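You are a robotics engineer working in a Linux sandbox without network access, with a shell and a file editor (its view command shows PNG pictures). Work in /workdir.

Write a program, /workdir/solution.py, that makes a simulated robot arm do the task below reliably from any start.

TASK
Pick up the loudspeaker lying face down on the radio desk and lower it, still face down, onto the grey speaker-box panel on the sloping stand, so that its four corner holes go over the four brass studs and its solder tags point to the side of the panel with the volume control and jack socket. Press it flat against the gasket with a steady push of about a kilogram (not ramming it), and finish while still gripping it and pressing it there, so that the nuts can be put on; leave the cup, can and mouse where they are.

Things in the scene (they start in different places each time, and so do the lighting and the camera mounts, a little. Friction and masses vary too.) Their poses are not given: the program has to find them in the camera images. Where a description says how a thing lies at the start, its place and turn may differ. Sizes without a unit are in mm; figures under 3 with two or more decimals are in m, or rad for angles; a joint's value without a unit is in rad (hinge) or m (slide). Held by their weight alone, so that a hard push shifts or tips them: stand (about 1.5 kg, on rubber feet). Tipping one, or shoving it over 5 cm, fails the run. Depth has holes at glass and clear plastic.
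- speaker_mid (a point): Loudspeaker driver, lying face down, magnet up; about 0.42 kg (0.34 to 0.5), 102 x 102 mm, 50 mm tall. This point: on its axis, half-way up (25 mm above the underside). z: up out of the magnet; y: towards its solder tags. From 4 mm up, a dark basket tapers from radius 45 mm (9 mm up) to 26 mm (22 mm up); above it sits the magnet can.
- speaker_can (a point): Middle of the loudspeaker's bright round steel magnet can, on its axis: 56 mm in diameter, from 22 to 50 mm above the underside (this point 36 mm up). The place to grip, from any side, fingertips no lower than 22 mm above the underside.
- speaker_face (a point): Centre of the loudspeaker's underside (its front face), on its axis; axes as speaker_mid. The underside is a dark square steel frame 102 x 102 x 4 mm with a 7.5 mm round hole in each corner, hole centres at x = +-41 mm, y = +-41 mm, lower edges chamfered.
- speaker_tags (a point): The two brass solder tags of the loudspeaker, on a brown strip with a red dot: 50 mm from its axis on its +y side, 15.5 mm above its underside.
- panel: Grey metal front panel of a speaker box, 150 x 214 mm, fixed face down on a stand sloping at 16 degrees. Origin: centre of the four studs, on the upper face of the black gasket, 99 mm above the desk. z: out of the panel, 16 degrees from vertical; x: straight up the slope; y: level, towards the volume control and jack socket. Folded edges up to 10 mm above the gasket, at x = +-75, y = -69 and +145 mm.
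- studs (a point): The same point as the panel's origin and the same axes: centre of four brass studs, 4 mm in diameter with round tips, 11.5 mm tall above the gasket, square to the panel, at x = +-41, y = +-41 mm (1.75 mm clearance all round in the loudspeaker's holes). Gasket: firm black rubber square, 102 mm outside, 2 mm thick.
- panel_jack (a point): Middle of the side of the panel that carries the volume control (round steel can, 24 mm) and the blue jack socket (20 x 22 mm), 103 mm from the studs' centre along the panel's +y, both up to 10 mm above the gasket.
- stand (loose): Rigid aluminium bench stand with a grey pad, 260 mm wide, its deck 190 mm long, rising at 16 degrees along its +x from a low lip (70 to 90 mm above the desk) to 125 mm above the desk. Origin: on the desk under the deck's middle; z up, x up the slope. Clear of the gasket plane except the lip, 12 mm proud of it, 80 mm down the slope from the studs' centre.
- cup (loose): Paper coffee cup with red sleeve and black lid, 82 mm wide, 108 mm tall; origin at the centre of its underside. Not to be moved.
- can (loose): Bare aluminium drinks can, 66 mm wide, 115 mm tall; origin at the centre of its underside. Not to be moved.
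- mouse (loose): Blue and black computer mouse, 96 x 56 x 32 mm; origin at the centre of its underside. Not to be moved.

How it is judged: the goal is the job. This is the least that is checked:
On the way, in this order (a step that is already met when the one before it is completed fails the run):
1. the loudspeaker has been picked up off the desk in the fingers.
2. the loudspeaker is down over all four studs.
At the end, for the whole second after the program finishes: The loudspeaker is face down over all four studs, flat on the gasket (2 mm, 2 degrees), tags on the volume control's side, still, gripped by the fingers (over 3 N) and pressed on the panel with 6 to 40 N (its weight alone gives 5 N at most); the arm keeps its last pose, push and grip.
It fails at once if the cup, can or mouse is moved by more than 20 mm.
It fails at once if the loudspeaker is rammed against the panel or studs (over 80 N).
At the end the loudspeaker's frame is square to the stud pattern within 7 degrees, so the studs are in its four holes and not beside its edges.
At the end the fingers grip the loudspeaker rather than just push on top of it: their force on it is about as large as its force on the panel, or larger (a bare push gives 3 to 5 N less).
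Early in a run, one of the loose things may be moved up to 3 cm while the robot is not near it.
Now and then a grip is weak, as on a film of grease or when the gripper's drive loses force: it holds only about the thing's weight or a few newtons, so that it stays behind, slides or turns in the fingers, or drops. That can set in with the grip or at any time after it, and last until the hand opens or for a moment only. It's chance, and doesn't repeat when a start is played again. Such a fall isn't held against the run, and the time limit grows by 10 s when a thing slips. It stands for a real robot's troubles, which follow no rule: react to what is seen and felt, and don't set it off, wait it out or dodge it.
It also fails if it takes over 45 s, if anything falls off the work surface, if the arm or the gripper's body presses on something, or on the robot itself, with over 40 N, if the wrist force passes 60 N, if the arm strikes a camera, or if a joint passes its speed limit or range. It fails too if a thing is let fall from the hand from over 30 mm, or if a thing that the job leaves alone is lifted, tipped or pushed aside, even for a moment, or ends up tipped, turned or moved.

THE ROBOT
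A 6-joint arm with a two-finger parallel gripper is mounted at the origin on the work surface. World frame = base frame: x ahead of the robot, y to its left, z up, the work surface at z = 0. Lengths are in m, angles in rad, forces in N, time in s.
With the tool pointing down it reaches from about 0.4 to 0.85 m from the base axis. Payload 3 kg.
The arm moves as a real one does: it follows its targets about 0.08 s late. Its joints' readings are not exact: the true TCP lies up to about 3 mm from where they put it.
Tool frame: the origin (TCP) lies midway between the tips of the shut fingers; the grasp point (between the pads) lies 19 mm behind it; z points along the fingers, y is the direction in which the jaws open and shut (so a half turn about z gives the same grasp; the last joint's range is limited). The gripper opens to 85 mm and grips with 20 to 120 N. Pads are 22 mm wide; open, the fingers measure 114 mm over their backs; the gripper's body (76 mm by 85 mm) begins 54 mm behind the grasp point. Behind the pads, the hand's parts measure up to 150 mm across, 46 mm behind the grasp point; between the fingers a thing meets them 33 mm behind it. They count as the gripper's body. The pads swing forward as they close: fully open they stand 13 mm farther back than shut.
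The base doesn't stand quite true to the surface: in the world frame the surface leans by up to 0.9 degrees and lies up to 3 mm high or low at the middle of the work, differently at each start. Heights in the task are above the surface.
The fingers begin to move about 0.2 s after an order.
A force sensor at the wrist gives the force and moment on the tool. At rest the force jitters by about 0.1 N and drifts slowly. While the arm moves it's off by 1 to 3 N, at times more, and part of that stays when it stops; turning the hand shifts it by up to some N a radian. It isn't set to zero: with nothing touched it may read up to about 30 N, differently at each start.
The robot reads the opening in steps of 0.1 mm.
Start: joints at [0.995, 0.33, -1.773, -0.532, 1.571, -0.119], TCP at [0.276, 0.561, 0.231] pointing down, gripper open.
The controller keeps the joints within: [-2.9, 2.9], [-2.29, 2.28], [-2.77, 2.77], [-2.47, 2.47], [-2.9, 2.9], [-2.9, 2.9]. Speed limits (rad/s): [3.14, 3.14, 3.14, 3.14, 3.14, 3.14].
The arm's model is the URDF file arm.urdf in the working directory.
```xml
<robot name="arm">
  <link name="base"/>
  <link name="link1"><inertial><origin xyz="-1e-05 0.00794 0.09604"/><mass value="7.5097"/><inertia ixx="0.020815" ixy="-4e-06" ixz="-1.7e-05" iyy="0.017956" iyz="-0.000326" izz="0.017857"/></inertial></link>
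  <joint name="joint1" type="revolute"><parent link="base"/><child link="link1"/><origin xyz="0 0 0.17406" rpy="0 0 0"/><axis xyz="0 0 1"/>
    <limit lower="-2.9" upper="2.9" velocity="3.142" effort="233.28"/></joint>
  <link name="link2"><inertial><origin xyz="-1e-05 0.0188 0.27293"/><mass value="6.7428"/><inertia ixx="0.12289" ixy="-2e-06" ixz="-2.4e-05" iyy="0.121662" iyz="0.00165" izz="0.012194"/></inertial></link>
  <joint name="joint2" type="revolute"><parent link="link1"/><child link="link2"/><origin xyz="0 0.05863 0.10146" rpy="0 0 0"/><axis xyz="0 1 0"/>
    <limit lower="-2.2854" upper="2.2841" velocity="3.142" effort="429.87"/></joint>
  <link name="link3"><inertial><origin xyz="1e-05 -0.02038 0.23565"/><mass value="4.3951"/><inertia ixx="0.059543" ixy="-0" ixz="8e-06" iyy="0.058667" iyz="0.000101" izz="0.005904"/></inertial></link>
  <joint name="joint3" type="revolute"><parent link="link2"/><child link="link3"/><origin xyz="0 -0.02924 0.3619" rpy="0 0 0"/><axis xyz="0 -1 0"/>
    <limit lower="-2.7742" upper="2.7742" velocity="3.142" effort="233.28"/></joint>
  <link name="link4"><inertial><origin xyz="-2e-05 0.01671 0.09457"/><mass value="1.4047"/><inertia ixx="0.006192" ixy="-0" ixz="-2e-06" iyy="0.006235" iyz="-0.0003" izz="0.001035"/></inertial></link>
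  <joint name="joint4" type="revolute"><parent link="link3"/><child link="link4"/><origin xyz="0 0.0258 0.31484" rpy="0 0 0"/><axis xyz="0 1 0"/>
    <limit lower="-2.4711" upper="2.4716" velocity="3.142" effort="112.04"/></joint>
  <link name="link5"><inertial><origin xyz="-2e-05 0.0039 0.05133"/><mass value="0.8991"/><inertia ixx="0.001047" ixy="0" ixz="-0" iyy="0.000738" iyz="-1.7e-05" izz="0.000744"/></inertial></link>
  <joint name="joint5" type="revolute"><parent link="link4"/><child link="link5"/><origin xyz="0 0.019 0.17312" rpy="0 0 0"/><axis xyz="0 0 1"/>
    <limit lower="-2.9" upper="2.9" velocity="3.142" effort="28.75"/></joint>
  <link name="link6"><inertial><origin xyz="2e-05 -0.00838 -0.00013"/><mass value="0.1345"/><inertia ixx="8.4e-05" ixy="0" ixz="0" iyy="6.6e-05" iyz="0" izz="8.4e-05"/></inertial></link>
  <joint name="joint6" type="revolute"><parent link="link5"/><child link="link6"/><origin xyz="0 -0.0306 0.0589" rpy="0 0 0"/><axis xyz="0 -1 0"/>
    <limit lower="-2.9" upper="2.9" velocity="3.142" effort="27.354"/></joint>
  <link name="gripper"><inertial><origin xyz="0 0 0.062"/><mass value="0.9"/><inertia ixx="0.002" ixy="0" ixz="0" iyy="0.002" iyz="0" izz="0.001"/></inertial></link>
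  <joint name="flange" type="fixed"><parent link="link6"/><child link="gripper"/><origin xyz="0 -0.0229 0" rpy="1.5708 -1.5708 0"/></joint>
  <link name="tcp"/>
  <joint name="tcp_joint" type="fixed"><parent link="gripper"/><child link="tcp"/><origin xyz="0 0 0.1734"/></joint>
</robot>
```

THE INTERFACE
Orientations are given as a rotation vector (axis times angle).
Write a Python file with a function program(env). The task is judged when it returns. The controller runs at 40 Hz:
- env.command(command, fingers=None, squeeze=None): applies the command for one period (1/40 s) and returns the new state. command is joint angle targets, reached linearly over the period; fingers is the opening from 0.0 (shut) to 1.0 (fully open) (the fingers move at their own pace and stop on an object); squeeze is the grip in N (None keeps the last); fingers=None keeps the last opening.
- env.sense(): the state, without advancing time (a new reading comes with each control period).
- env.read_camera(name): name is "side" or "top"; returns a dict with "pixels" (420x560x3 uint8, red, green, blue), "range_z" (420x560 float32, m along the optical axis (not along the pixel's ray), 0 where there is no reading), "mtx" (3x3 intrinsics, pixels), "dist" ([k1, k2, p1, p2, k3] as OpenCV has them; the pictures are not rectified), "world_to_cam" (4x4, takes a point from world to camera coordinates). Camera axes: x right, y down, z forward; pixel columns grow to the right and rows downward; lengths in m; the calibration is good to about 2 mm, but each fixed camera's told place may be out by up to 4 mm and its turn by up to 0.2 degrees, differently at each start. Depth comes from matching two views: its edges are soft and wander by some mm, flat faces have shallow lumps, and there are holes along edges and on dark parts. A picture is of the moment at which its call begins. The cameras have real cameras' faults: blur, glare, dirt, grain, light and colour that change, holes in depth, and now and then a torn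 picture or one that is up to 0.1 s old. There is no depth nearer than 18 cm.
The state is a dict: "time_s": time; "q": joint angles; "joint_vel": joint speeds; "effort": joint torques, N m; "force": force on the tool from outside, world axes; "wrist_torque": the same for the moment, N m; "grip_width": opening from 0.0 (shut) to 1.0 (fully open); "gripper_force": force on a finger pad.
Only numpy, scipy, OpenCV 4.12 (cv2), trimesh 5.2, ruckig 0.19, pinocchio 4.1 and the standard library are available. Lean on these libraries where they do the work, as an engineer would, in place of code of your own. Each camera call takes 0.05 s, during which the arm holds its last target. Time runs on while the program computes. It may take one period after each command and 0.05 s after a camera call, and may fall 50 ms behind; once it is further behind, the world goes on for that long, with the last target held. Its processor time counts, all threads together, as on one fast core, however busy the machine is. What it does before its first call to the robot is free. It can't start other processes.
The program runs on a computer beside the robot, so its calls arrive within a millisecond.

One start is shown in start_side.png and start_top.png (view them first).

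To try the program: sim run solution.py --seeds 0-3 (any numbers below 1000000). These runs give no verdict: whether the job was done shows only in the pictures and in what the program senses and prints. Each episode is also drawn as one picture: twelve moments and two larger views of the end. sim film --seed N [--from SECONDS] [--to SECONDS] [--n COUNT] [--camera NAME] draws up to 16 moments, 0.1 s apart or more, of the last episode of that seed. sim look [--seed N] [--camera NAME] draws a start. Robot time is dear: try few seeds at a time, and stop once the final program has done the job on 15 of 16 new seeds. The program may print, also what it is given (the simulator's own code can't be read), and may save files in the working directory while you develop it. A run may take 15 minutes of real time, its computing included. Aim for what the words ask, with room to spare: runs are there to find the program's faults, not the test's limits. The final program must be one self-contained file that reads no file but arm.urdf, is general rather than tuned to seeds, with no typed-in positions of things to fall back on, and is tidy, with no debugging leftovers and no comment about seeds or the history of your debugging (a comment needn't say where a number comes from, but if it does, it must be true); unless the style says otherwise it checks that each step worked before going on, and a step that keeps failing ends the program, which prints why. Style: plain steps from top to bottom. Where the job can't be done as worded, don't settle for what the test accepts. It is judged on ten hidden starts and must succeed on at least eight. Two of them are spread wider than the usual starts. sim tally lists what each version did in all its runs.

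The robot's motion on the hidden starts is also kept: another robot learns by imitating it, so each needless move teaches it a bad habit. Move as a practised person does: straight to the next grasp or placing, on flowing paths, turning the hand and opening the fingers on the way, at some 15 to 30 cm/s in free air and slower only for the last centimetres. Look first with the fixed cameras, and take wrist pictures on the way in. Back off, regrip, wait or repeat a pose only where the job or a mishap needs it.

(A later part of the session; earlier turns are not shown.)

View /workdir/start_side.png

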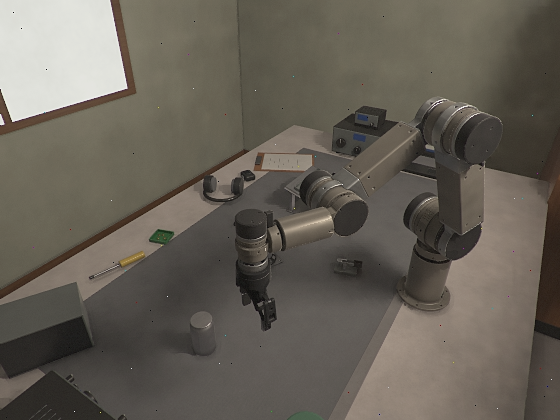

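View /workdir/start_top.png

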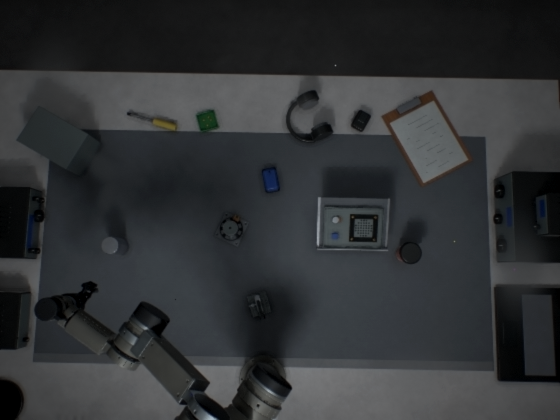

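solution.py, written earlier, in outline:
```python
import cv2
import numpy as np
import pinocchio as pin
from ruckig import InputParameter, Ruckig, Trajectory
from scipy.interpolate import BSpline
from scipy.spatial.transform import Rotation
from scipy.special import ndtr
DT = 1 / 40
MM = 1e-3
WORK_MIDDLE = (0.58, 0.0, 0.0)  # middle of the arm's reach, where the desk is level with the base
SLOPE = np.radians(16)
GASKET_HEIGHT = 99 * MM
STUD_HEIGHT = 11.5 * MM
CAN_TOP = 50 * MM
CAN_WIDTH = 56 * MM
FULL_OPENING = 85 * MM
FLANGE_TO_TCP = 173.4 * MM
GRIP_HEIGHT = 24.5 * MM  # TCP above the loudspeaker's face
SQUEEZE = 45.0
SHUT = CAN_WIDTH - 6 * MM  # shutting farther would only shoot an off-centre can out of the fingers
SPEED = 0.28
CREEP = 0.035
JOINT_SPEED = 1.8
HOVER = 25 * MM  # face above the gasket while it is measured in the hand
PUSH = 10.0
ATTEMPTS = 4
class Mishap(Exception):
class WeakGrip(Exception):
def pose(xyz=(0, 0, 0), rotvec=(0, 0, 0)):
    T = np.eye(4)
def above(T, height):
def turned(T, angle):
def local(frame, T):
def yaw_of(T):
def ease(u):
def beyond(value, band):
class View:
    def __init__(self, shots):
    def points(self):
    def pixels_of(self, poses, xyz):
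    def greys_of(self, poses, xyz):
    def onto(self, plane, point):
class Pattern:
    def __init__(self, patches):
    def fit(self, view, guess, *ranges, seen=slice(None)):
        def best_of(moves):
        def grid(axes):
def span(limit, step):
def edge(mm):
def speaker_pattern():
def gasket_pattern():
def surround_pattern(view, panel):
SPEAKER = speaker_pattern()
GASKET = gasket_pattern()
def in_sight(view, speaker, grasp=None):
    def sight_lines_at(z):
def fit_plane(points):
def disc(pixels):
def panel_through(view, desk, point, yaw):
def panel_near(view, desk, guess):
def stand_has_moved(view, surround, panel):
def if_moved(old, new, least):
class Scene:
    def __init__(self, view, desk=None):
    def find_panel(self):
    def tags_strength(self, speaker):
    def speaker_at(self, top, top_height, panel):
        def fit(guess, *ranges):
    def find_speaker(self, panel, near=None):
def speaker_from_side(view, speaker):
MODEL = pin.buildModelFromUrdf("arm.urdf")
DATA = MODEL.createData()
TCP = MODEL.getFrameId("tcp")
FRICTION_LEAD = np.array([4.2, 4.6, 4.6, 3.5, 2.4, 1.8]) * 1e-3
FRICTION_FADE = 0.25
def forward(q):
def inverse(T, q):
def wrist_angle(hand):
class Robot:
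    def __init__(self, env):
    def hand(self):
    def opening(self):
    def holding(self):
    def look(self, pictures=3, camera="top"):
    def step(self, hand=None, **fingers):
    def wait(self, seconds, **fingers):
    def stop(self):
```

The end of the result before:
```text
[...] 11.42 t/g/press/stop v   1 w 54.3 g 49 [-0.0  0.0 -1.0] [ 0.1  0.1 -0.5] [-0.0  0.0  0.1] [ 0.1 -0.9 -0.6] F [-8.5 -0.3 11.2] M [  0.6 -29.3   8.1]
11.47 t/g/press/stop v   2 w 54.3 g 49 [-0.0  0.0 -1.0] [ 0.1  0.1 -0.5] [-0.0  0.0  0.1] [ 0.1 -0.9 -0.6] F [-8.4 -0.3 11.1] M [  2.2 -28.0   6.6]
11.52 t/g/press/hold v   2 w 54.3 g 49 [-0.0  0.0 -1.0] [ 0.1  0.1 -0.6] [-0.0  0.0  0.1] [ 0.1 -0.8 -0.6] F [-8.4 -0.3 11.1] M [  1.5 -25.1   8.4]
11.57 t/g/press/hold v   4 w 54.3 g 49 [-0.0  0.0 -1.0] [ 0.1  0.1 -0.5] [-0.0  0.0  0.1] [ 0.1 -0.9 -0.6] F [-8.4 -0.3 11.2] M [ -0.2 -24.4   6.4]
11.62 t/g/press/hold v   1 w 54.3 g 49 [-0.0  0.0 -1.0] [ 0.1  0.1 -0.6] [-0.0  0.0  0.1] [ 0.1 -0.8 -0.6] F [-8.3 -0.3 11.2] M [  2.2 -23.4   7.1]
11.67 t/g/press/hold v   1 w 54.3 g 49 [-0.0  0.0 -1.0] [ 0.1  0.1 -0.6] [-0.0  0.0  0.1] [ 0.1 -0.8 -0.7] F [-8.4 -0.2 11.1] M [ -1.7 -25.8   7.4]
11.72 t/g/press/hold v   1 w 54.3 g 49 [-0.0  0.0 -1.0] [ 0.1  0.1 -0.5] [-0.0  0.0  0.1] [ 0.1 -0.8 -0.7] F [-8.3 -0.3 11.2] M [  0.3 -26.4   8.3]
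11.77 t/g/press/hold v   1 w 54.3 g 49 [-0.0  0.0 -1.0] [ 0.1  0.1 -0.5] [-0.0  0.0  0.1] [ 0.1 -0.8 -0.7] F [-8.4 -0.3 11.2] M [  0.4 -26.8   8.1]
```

```bash
cd /workdir && cat > pj.py <<'E'
from solution import *
import pickle,sys
np.set_printoptions(precision=2,suppress=True,linewidth=250,floatmode='fixed')
d=pickle.load(open('data/k%s.pkl'%sys.argv[1],'rb'));t0,t1=map(float,sys.argv[2:4])
L=[l for l in d['L'] if t0<=l[1]['time_s']<=t1]
q0=L[0][1]['q'];e0=L[0][1]['effort']
for tag,s,q,f in L:
    pan,g,z,xyz,rv=f
    W=np.r_[s['force'],s['wrist_torque']]-z
    H=forward(s['q']);W[3:]+=np.cross(-H[:3,2]*FLANGE_TO_TCP,W[:3])
    J=pin.computeFrameJacobian(MODEL,DATA,s['q'],TCP,pin.LOCAL_WORLD_ALIGNED)
    print('%.2f %-5s F %4.1f'%(s['time_s'],tag[-4:],W[:3]@pan[:3,2]),'q',((s['q']-q0)*1e3)[:5],'e',((q-s['q'])*1e3)[:5],'tau',(s['effort']-e0)[:5],'ext',(J.T@W)[:5])
E
python pj.py 7159 9.85 12.0
```

```text
9.86 sink  F  0.1 q [0.00 0.00 0.00 0.00 0.00] e [-1.36  1.40  0.31 -1.11 -1.01] tau [0.00 0.00 0.00 0.00 0.00] ext [ 0.18 -0.06 -0.01 -0.02  0.04]
9.88 sink  F  0.1 q [ 0.07  0.48  0.09 -0.37 -0.02] e [-3.56  1.35  0.25 -1.08 -0.99] tau [-4.27  0.08  0.04  0.08  0.08] ext [ 0.13 -0.07 -0.01 -0.04  0.02]
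9.91 sink  F  0.1 q [ 0.05  0.93  0.20 -0.77 -0.03] e [-3.74  1.35  0.28 -1.02 -0.98] tau [-11.52  -0.06  -0.08  -0.09   0.05] ext [ 0.25 -0.07 -0.02 -0.04  0.06]
9.93 sink  F  0.5 q [ 0.04  1.36  0.28 -1.12 -0.12] e [-2.58  1.35  0.29 -1.01 -0.90] tau [-13.31  -0.05  -0.04   0.07   0.10] ext [ 0.32 -0.23 -0.02 -0.10  0.07]
9.96 sink  F  0.9 q [ 0.04  1.81  0.43 -1.50 -0.62] e [-1.66  1.33  0.29 -0.97 -0.40] tau [-10.08   0.22  -0.06   0.26   0.36] ext [ 0.25 -0.46  0.12 -0.21  0.07]
9.98 sink  F  1.5 q [ 0.02  2.25  0.52 -1.92 -0.97] e [-0.97  1.33  0.21 -0.89  0.28] tau [-6.31  0.46 -0.14  0.26  0.44] ext [ 0.35 -0.66  0.06 -0.25  0.11]
10.01 sink  F  2.4 q [ 0.08  2.63  0.57 -2.30 -1.01] e [-0.25  1.39  0.27 -0.86  1.98] tau [-3.63  0.77 -0.15  0.38  0.47] ext [ 0.20 -0.98 -0.04 -0.36  0.02]
10.03 sink  F  3.4 q [ 0.04  3.07  0.69 -2.69 -1.05] e [-0.62  1.18  0.07 -0.68  2.11] tau [-1.61  1.04 -0.12  0.59  0.66] ext [ 0.04 -1.38  0.04 -0.50 -0.02]
10.06 sink  F  4.3 q [ 0.08  3.42  0.73 -3.11 -1.02] e [ 0.11  1.09 -0.11 -0.46  2.17] tau [-2.42  1.12 -0.20  0.73  1.00] ext [ 0.11 -1.77  0.07 -0.64 -0.04]
10.08 sink  F  5.3 q [ 0.06  3.75  0.74 -3.49 -1.03] e [-0.05  0.99  0.05 -0.19  1.71] tau [-1.30  1.49 -0.23  0.81  1.05] ext [ 0.11 -2.14 -0.00 -0.78 -0.06]
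10.11 sink  F  6.2 q [ 0.04  3.97  0.71 -3.79 -1.05] e [0.37 0.97 0.29 0.22 1.60] tau [-1.52  1.87 -0.06  1.05  1.16] ext [ 0.05 -2.42 -0.13 -0.84 -0.11]
10.13 sink  F  7.4 q [ 0.09  4.23  0.77 -4.01 -1.06] e [0.57 0.89 0.47 0.85 1.53] tau [-0.79  2.28  0.48  1.24  1.16] ext [ 0.17 -2.91 -0.14 -1.02 -0.09]
10.16 sink  F  8.8 q [ 0.08  4.36  0.78 -4.13 -1.01] e [0.22 0.90 0.42 1.56 1.39] tau [-0.34  2.91  1.09  1.67  1.22] ext [ 0.43 -3.75  0.35 -1.43  0.05]
10.18 sink  F 10.7 q [ 0.07  4.51  0.79 -4.23 -1.00] e [0.36 0.84 0.48 1.85 0.88] tau [-1.10  3.92  1.33  2.12  1.16] ext [ 0.63 -4.78  0.86 -1.89  0.08]
10.21 stop  F 11.7 q [ 0.06  4.54  0.80 -4.25 -1.01] e [-2.25 -4.62 -4.26  3.04  1.00] tau [-2.84  0.91 -0.17  2.70  1.00] ext [ 0.65 -5.38  1.23 -2.17  0.09]
10.23 stop  F 11.6 q [ 0.07  4.53  0.76 -4.23 -1.00] e [-2.03 -4.15 -3.79  2.71  0.90] tau [-10.03 -21.69  -8.29   3.59   1.03] ext [ 0.61 -5.28  1.16 -2.12  0.08]
10.26 stop  F 11.5 q [ 0.08  4.55  0.81 -4.31 -1.04] e [-1.84 -3.76 -3.46  2.51  0.84] tau [-11.13 -26.85 -11.05   3.92   1.05] ext [ 0.53 -5.23  1.16 -2.11  0.07]
10.28 stop  F 11.5 q [ 0.05  4.55  0.81 -4.28 -1.03] e [-1.62 -3.39 -3.12  2.25  0.75] tau [-10.16 -25.24 -11.15   3.99   1.00] ext [ 0.65 -5.24  1.13 -2.11  0.08]
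10.31 stop  F 11.7 q [ 0.03  4.55  0.79 -4.22 -1.02] e [-1.45 -3.05 -2.79  1.96  0.67] tau [ -9.04 -22.20 -10.50   3.79   0.99] ext [ 0.64 -5.34  1.17 -2.16  0.10]
10.33 stop  F 11.6 q [ 0.07  4.52  0.82 -4.26 -0.99] e [-1.34 -2.72 -2.54  1.81  0.58] tau [ -7.96 -19.45  -9.58   3.60   0.89] ext [ 0.63 -5.28  1.14 -2.13  0.08]
10.36 stop  F 11.5 q [ 0.08  4.56  0.77 -4.26 -1.03] e [-1.21 -2.49 -2.24  1.63  0.56] tau [ -7.17 -16.99  -8.81   3.26   0.92] ext [ 0.66 -5.24  1.14 -2.11  0.10]
10.38 stop  F 11.6 q [ 0.07  4.55  0.78 -4.24 -1.01] e [-1.08 -2.23 -2.02  1.45  0.48] tau [ -6.49 -15.01  -7.88   3.06   0.76] ext [ 0.66 -5.27  1.14 -2.12  0.10]
10.41 stop  F 11.6 q [ 0.08  4.54  0.80 -4.26 -1.00] e [-0.98 -2.00 -1.84  1.32  0.42] tau [ -6.04 -13.26  -7.04   2.74   0.79] ext [ 0.67 -5.29  1.16 -2.13  0.09]
10.43 stop  F 11.6 q [ 0.08  4.57  0.79 -4.21 -1.02] e [-0.89 -1.84 -1.64  1.14  0.40] tau [ -5.58 -11.82  -6.41   2.54   0.75] ext [ 0.61 -5.30  1.20 -2.13  0.09]
10.46 stop  F 11.5 q [ 0.05  4.57  0.77 -4.26 -1.02] e [-0.76 -1.66 -1.46  1.07  0.37] tau [ -5.26 -10.61  -5.73   2.27   0.77] ext [ 0.65 -5.23  1.13 -2.10  0.09]
10.48 stop  F 11.6 q [ 0.03  4.57  0.77 -4.22 -1.05] e [-0.66 -1.50 -1.32  0.93  0.36] tau [-4.96 -9.40 -5.24  2.01  0.86] ext [ 0.63 -5.31  1.20 -2.15  0.09]
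10.51 hold  F 11.5 q [ 0.06  4.53  0.76 -4.25 -0.98] e [ 0.01 -0.02  0.03  0.01 -0.03] tau [-4.49 -7.41 -4.26  1.80  0.77] ext [ 0.64 -5.23  1.13 -2.10  0.10]
10.53 hold  F 11.4 q [ 0.03  4.58  0.77 -4.27 -1.03] e [ 0.04 -0.06  0.02  0.03  0.02] tau [-2.47 -1.15 -1.66  1.12  0.59] ext [ 0.62 -5.18  1.11 -2.09  0.08]
10.56 hold  F 11.5 q [ 0.11  4.59  0.78 -4.25 -1.00] e [-0.03 -0.08  0.01  0.02 -0.01] tau [-1.99  0.74 -0.56  0.68  0.64] ext [ 0.56 -5.28  1.20 -2.14  0.08]
10.58 hold  F 11.5 q [ 0.03  4.53  0.79 -4.26 -0.98] e [ 0.05 -0.02  0.00  0.02 -0.03] tau [-2.16  0.88 -0.18  0.55  0.62] ext [ 0.58 -5.23  1.15 -2.11  0.08]
10.61 hold  F 10.4 q [ 0.04  4.60  0.76 -4.33 -0.98] e [ 0.03 -0.08  0.03  0.10 -0.03] tau [-2.41  0.75 -0.04  0.96  0.70] ext [ 0.62 -4.59  0.75 -1.79  0.09]
10.63 hold  F  7.0 q [ 0.11  4.56  0.72 -4.69 -0.97] e [-0.04 -0.05  0.07  0.46 -0.03] tau [-2.48  0.46  0.08  1.54  0.70] ext [ 0.65 -2.82 -0.02 -0.98  0.16]
10.66 hold  F  6.4 q [ 0.07  4.57  0.73 -4.85 -0.99] e [ 0.01 -0.05  0.07  0.61 -0.01] tau [-2.48  0.33  0.06  1.37  0.58] ext [ 0.59 -2.52 -0.14 -0.87  0.13]
10.68 hold  F  6.3 q [ 0.08  4.58  0.73 -4.86 -1.02] e [-0.01 -0.07  0.06  0.63  0.02] tau [-2.54  0.25  0.02  1.19  0.66] ext [ 0.62 -2.48 -0.14 -0.86  0.15]
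10.71 hold  F  6.3 q [ 0.05  4.63  0.80 -4.84 -1.01] e [ 0.03 -0.11 -0.00  0.60  0.01] tau [-2.64  0.11  0.08  1.24  0.59] ext [ 0.61 -2.47 -0.16 -0.85  0.14]
10.73 hold  F  6.2 q [ 0.07  4.61  0.76 -4.84 -1.01] e [ 0.00 -0.10  0.03  0.61  0.00] tau [-2.64  0.13  0.03  1.22  0.62] ext [ 0.65 -2.40 -0.20 -0.82  0.14]
10.76 hold  F  6.3 q [ 0.10  4.59  0.74 -4.82 -1.02] e [-0.02 -0.08  0.06  0.59  0.01] tau [-2.67  0.13  0.04  1.13  0.57] ext [ 0.60 -2.48 -0.16 -0.86  0.15]
10.78 hold  F  6.4 q [ 0.06  4.58  0.79 -4.81 -0.98] e [ 0.01 -0.07  0.00  0.57 -0.02] tau [-2.70  0.01  0.10  1.18  0.50] ext [ 0.60 -2.52 -0.11 -0.87  0.14]
10.81 sink  F  6.3 q [ 0.06  4.62  0.76 -4.83 -0.99] e [-0.28  0.29 -0.45  4.45  0.04] tau [-2.84  0.47 -0.17  1.57  0.52] ext [ 0.61 -2.44 -0.18 -0.83  0.15]
10.83 sink  F  6.4 q [ 0.04  4.59  0.73 -4.82 -1.00] e [0.08 2.04 0.69 3.54 0.12] tau [-3.43  3.44 -0.60  4.03  0.56] ext [ 0.64 -2.54 -0.12 -0.88  0.14]
10.86 sink  F  8.7 q [ 0.07  4.71  0.75 -4.90 -1.00] e [0.39 2.95 1.44 2.26 0.15] tau [-2.52  6.29  1.26  4.78  0.53] ext [ 0.60 -3.64  0.35 -1.33  0.15]
10.88 sink  F 20.7 q [ 0.10  5.20  0.96 -4.98 -0.98] e [0.16 2.25 1.11 2.06 0.08] tau [-1.45  7.13 -0.15  4.33  0.64] ext [ 1.07 -8.85  1.20 -3.30  0.24]
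10.91 stop  F 19.5 q [ 0.11  5.61  1.63 -5.00 -1.00] e [-0.68 -2.40 -2.11 -0.23  0.25] tau [-2.32  5.16 -2.60  3.51  0.64] ext [ 0.83 -8.53  1.56 -3.26  0.19]
10.93 stop  F 16.0 q [ 0.10  5.63  1.77 -4.95 -1.00] e [-0.60 -2.22 -2.11 -0.25  0.23] tau [-4.64 -8.90 -4.48  1.88  0.63] ext [ 0.90 -7.02  1.14 -2.69  0.18]
10.96 stop  F 15.1 q [ 0.16  5.62  1.74 -4.95 -0.99] e [-0.60 -2.04 -1.95 -0.23  0.20] tau [ -5.06 -14.04  -6.04   1.57   0.62] ext [ 0.84 -6.37  0.67 -2.35  0.16]
10.98 stop  F  9.3 q [ 0.12  5.68  1.74 -5.46 -0.97] e [-0.50 -1.93 -1.83  0.29  0.16] tau [ -4.88 -13.93  -6.26   1.93   0.70] ext [ 0.83 -3.64 -0.17 -1.23  0.19]
11.01 stop  F  7.6 q [ 0.18  5.67  1.74 -5.62 -1.01] e [-0.51 -1.77 -1.72  0.48  0.18] tau [ -4.54 -12.70  -6.32   1.42   0.71] ext [ 0.59 -2.94 -0.21 -0.98  0.13]
11.03 stop  F  7.5 q [ 0.12  5.70  1.73 -5.62 -1.02] e [-0.41 -1.68 -1.63  0.49  0.17] tau [ -4.22 -11.27  -5.91   1.21   0.62] ext [ 0.51 -2.89 -0.24 -0.97  0.12]
11.06 stop  F  7.4 q [ 0.17  5.66  1.71 -5.66 -1.01] e [-0.42 -1.52 -1.51  0.54  0.15] tau [ -3.95 -10.10  -5.57   1.22   0.61] ext [ 0.52 -2.83 -0.29 -0.94  0.11]
11.08 stop  F  7.4 q [ 0.12  5.69  1.72 -5.66 -1.02] e [-0.34 -1.44 -1.45  0.56  0.15] tau [-3.85 -9.16 -5.35  1.21  0.70] ext [ 0.63 -2.82 -0.29 -0.92  0.12]
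11.11 stop  F  7.4 q [ 0.14  5.70  1.73 -5.67 -1.00] e [-0.32 -1.36 -1.40  0.58  0.12] tau [-3.65 -8.45 -5.07  1.16  0.62] ext [ 0.62 -2.80 -0.33 -0.91  0.13]
11.13 stop  F  7.4 q [ 0.12  5.71  1.74 -5.65 -1.03] e [-0.28 -1.28 -1.34  0.57  0.14] tau [-3.50 -7.62 -4.84  1.20  0.62] ext [ 0.57 -2.84 -0.27 -0.94  0.12]
11.16 stop  F  7.3 q [ 0.10  5.65  1.70 -5.66 -0.97] e [-0.23 -1.14 -1.25  0.60  0.07] tau [-3.38 -7.17 -4.58  1.18  0.59] ext [ 0.54 -2.76 -0.31 -0.90  0.12]
11.18 stop  F  7.2 q [ 0.10  5.70  1.70 -5.71 -1.03] e [-0.21 -1.12 -1.19  0.65  0.12] tau [-3.34 -6.69 -4.49  1.17  0.72] ext [ 0.54 -2.74 -0.32 -0.89  0.11]
11.21 hold  F  7.5 q [ 0.16  5.68  1.73 -5.66 -1.00] e [-0.07 -0.48 -0.77  0.67  0.02] tau [-3.05 -5.73 -4.11  1.27  0.58] ext [ 0.53 -2.83 -0.29 -0.92  0.12]
11.23 hold  F  7.3 q [ 0.15  5.68  1.74 -5.67 -1.01] e [-0.06 -0.48 -0.78  0.68  0.03] tau [-2.51 -3.03 -3.35  1.21  0.54] ext [ 0.51 -2.77 -0.32 -0.90  0.12]
11.26 hold  F  7.4 q [ 0.09  5.70  1.71 -5.66 -0.99] e [ 0.01 -0.50 -0.75  0.68  0.00] tau [-2.33 -2.22 -2.86  1.27  0.61] ext [ 0.56 -2.81 -0.28 -0.93  0.11]
11.28 hold  F  7.4 q [ 0.12  5.71  1.73 -5.65 -1.02] e [-0.02 -0.51 -0.77  0.67  0.04] tau [-2.47 -2.12 -2.78  1.35  0.70] ext [ 0.61 -2.84 -0.29 -0.94  0.11]
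11.31 hold  F  7.3 q [ 0.16  5.70  1.71 -5.67 -1.03] e [-0.06 -0.50 -0.75  0.68  0.05] tau [-2.59 -2.21 -2.65  1.31  0.57] ext [ 0.52 -2.77 -0.31 -0.90  0.11]
11.33 hold  F  7.3 q [ 0.14  5.69  1.73 -5.63 -1.00] e [-0.05 -0.49 -0.77  0.65  0.01] tau [-2.58 -2.30 -2.70  1.36  0.57] ext [ 0.51 -2.77 -0.29 -0.92  0.11]
11.36 hold  F  7.4 q [ 0.12  5.67  1.74 -5.64 -0.97] e [-0.03 -0.47 -0.78  0.65 -0.01] tau [-2.59 -2.31 -2.72  1.37  0.57] ext [ 0.54 -2.80 -0.29 -0.92  0.12]
11.38 hold  F  7.4 q [ 0.13  5.68  1.73 -5.68 -1.00] e [-0.04 -0.48 -0.77  0.70  0.02] tau [-2.60 -2.41 -2.63  1.34  0.58] ext [ 0.53 -2.81 -0.31 -0.92  0.12]
11.41 hold  F  7.4 q [ 0.15  5.65  1.75 -5.66 -0.99] e [-0.05 -0.45 -0.79  0.68  0.01] tau [-2.60 -2.51 -2.61  1.37  0.61] ext [ 0.53 -2.82 -0.27 -0.92  0.11]
11.43 hold  F  7.5 q [ 0.19  5.68  1.76 -5.66 -0.99] e [-0.09 -0.48 -0.80  0.68  0.01] tau [-2.57 -2.49 -2.66  1.29  0.58] ext [ 0.55 -2.87 -0.23 -0.95  0.13]
11.46 hold  F  7.5 q [ 0.13  5.70  1.69 -5.67 -1.00] e [-0.03 -0.50 -0.73  0.69  0.01] tau [-2.62 -2.43 -2.72  1.26  0.61] ext [ 0.55 -2.85 -0.27 -0.94  0.12]
11.48 hold  F  7.4 q [ 0.11  5.67  1.72 -5.66 -1.02] e [-0.01 -0.47 -0.76  0.67  0.04] tau [-2.61 -2.42 -2.68  1.22  0.44] ext [ 0.47 -2.81 -0.30 -0.92  0.11]
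11.51 sink  F  7.4 q [ 0.13  5.70  1.74 -5.67 -1.02] e [-0.21 -4.58 -5.69  3.85  0.39] tau [-2.78 -5.89 -4.20  1.68  0.61] ext [ 0.59 -2.81 -0.29 -0.92  0.12]
11.53 sink  F  7.5 q [ 0.16  5.68  1.67 -5.66 -1.02] e [-0.38 -3.17 -5.08  3.27  0.34] tau [ -3.36 -22.05 -12.83   3.61   0.61] ext [ 0.56 -2.85 -0.28 -0.94  0.13]
11.56 sink  F  7.3 q [ 0.13  5.70  1.72 -5.65 -1.01] e [-0.58 -0.85 -4.58  2.57  0.26] tau [ -3.93 -19.71 -15.56   4.33   0.65] ext [ 0.63 -2.76 -0.34 -0.89  0.13]
11.58 sink  F  7.3 q [ 0.16  5.68  1.71 -5.66 -0.96] e [ 0.02  1.33 -4.16  1.62  0.06] tau [ -4.33  -6.86 -15.34   4.31   0.67] ext [ 0.55 -2.72 -0.36 -0.88  0.11]
11.61 sink  F  7.4 q [ 0.14  5.70  1.74 -5.66 -0.98] e [-0.29  3.32 -3.76  0.49 -0.31] tau [ -2.75   7.81 -14.32   3.45   0.64] ext [ 0.51 -2.81 -0.32 -0.92  0.11]
11.63 sink  F 19.9 q [ 0.16  6.06  1.79 -5.84 -0.98] e [ 0.18  3.57 -3.46 -0.72 -0.15] tau [ -2.96   8.09 -13.14   2.30   0.59] ext [ 0.67 -9.30  2.60 -3.80  0.22]
11.66 stop  F 26.1 q [ 0.14  6.68  1.80 -6.81 -0.96] e [-0.05 -1.18  1.86 -0.01 -0.01] tau [ -1.88   8.95 -10.32   4.54   0.48] ext [  0.77 -11.56   2.45  -4.44   0.37]
11.68 stop  F 12.4 q [ 0.17  6.86  1.77 -7.71 -0.96] e [-0.08 -1.31  1.71  0.98 -0.02] tau [-2.33 -1.31 -0.34  3.49  0.57] ext [ 1.03 -5.10  0.33 -1.81  0.34]
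11.71 stop  F 12.9 q [ 0.16  6.87  1.71 -7.70 -1.00] e [-0.06 -1.26  1.60  1.07  0.02] tau [-2.49 -7.18  3.50  2.49  0.58] ext [ 0.77 -5.17  0.08 -1.79  0.17]
11.73 stop  F  6.5 q [ 0.21  6.93  2.12 -7.68 -1.01] e [-0.11 -1.28  1.03  1.12  0.03] tau [-2.55 -8.17  0.42  2.26  0.52] ext [ 0.53 -2.42 -0.37 -0.78  0.09]
11.76 stop  F  3.8 q [ 0.13  6.91  2.62 -7.68 -1.02] e [-0.02 -1.22  0.41  1.20  0.04] tau [-2.56 -7.90 -0.68  2.13  0.64] ext [ 0.13 -1.52  0.05 -0.54  0.01]
11.78 stop  F  2.9 q [ 0.14  6.89  2.87 -7.70 -1.02] e [-0.03 -1.16  0.03  1.28  0.04] tau [-2.53 -7.68 -0.79  2.25  0.56] ext [ 0.01 -1.20  0.09 -0.44  0.02]
11.81 stop  F  2.6 q [ 0.15  6.96  2.98 -7.65 -1.00] e [-0.03 -1.20 -0.19  1.29  0.02] tau [-2.57 -7.94 -0.43  2.52  0.61] ext [ 0.09 -1.10  0.11 -0.41  0.02]
11.83 stop  F  2.6 q [ 0.16  6.87  2.98 -7.65 -1.02] e [-0.03 -1.08 -0.29  1.34  0.05] tau [-2.63 -8.25 -0.78  2.78  0.55] ext [ 0.03 -1.06  0.05 -0.39  0.01]
11.86 stop  F  2.7 q [ 0.12  6.93  2.99 -7.62 -1.02] e [ 0.01 -1.12 -0.39  1.36  0.04] tau [-2.61 -8.65 -1.17  2.98  0.49] ext [ 0.04 -1.10  0.06 -0.40  0.02]
11.88 stop  F  2.6 q [ 0.16  6.93  2.99 -7.61 -1.04] e [-0.03 -1.09 -0.47  1.39  0.06] tau [-2.60 -9.17 -1.49  3.33  0.59] ext [ 0.05 -1.06  0.06 -0.38  0.02]
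11.91 stop  F  2.6 q [ 0.16  6.89  2.96 -7.66 -0.98] e [-0.03 -1.02 -0.51  1.48  0.00] tau [-2.62 -9.76 -1.93  3.48  0.56] ext [ 0.05 -1.06  0.02 -0.39  0.01]
11.93 stop  F  2.6 q [ 0.15  6.93  2.98 -7.68 -1.05] e [-0.02 -1.05 -0.60  1.53  0.06] tau [ -2.59 -10.19  -2.31   3.91   0.66] ext [ 0.06 -1.06  0.04 -0.38  0.01]
11.96 hold  F  2.6 q [ 0.18  6.93  2.96 -7.66 -1.02] e [-0.02 -0.87 -1.17  1.83  0.03] tau [ -2.61 -10.59  -2.77   4.19   0.59] ext [ 0.05 -1.07  0.04 -0.38  0.01]
11.98 hold  F  2.6 q [ 0.14  6.91  2.96 -7.60 -1.03] e [ 0.02 -0.85 -1.17  1.76  0.05] tau [ -2.49 -10.41  -4.10   4.66   0.55] ext [ 0.07 -1.06  0.06 -0.38  0.01]
```

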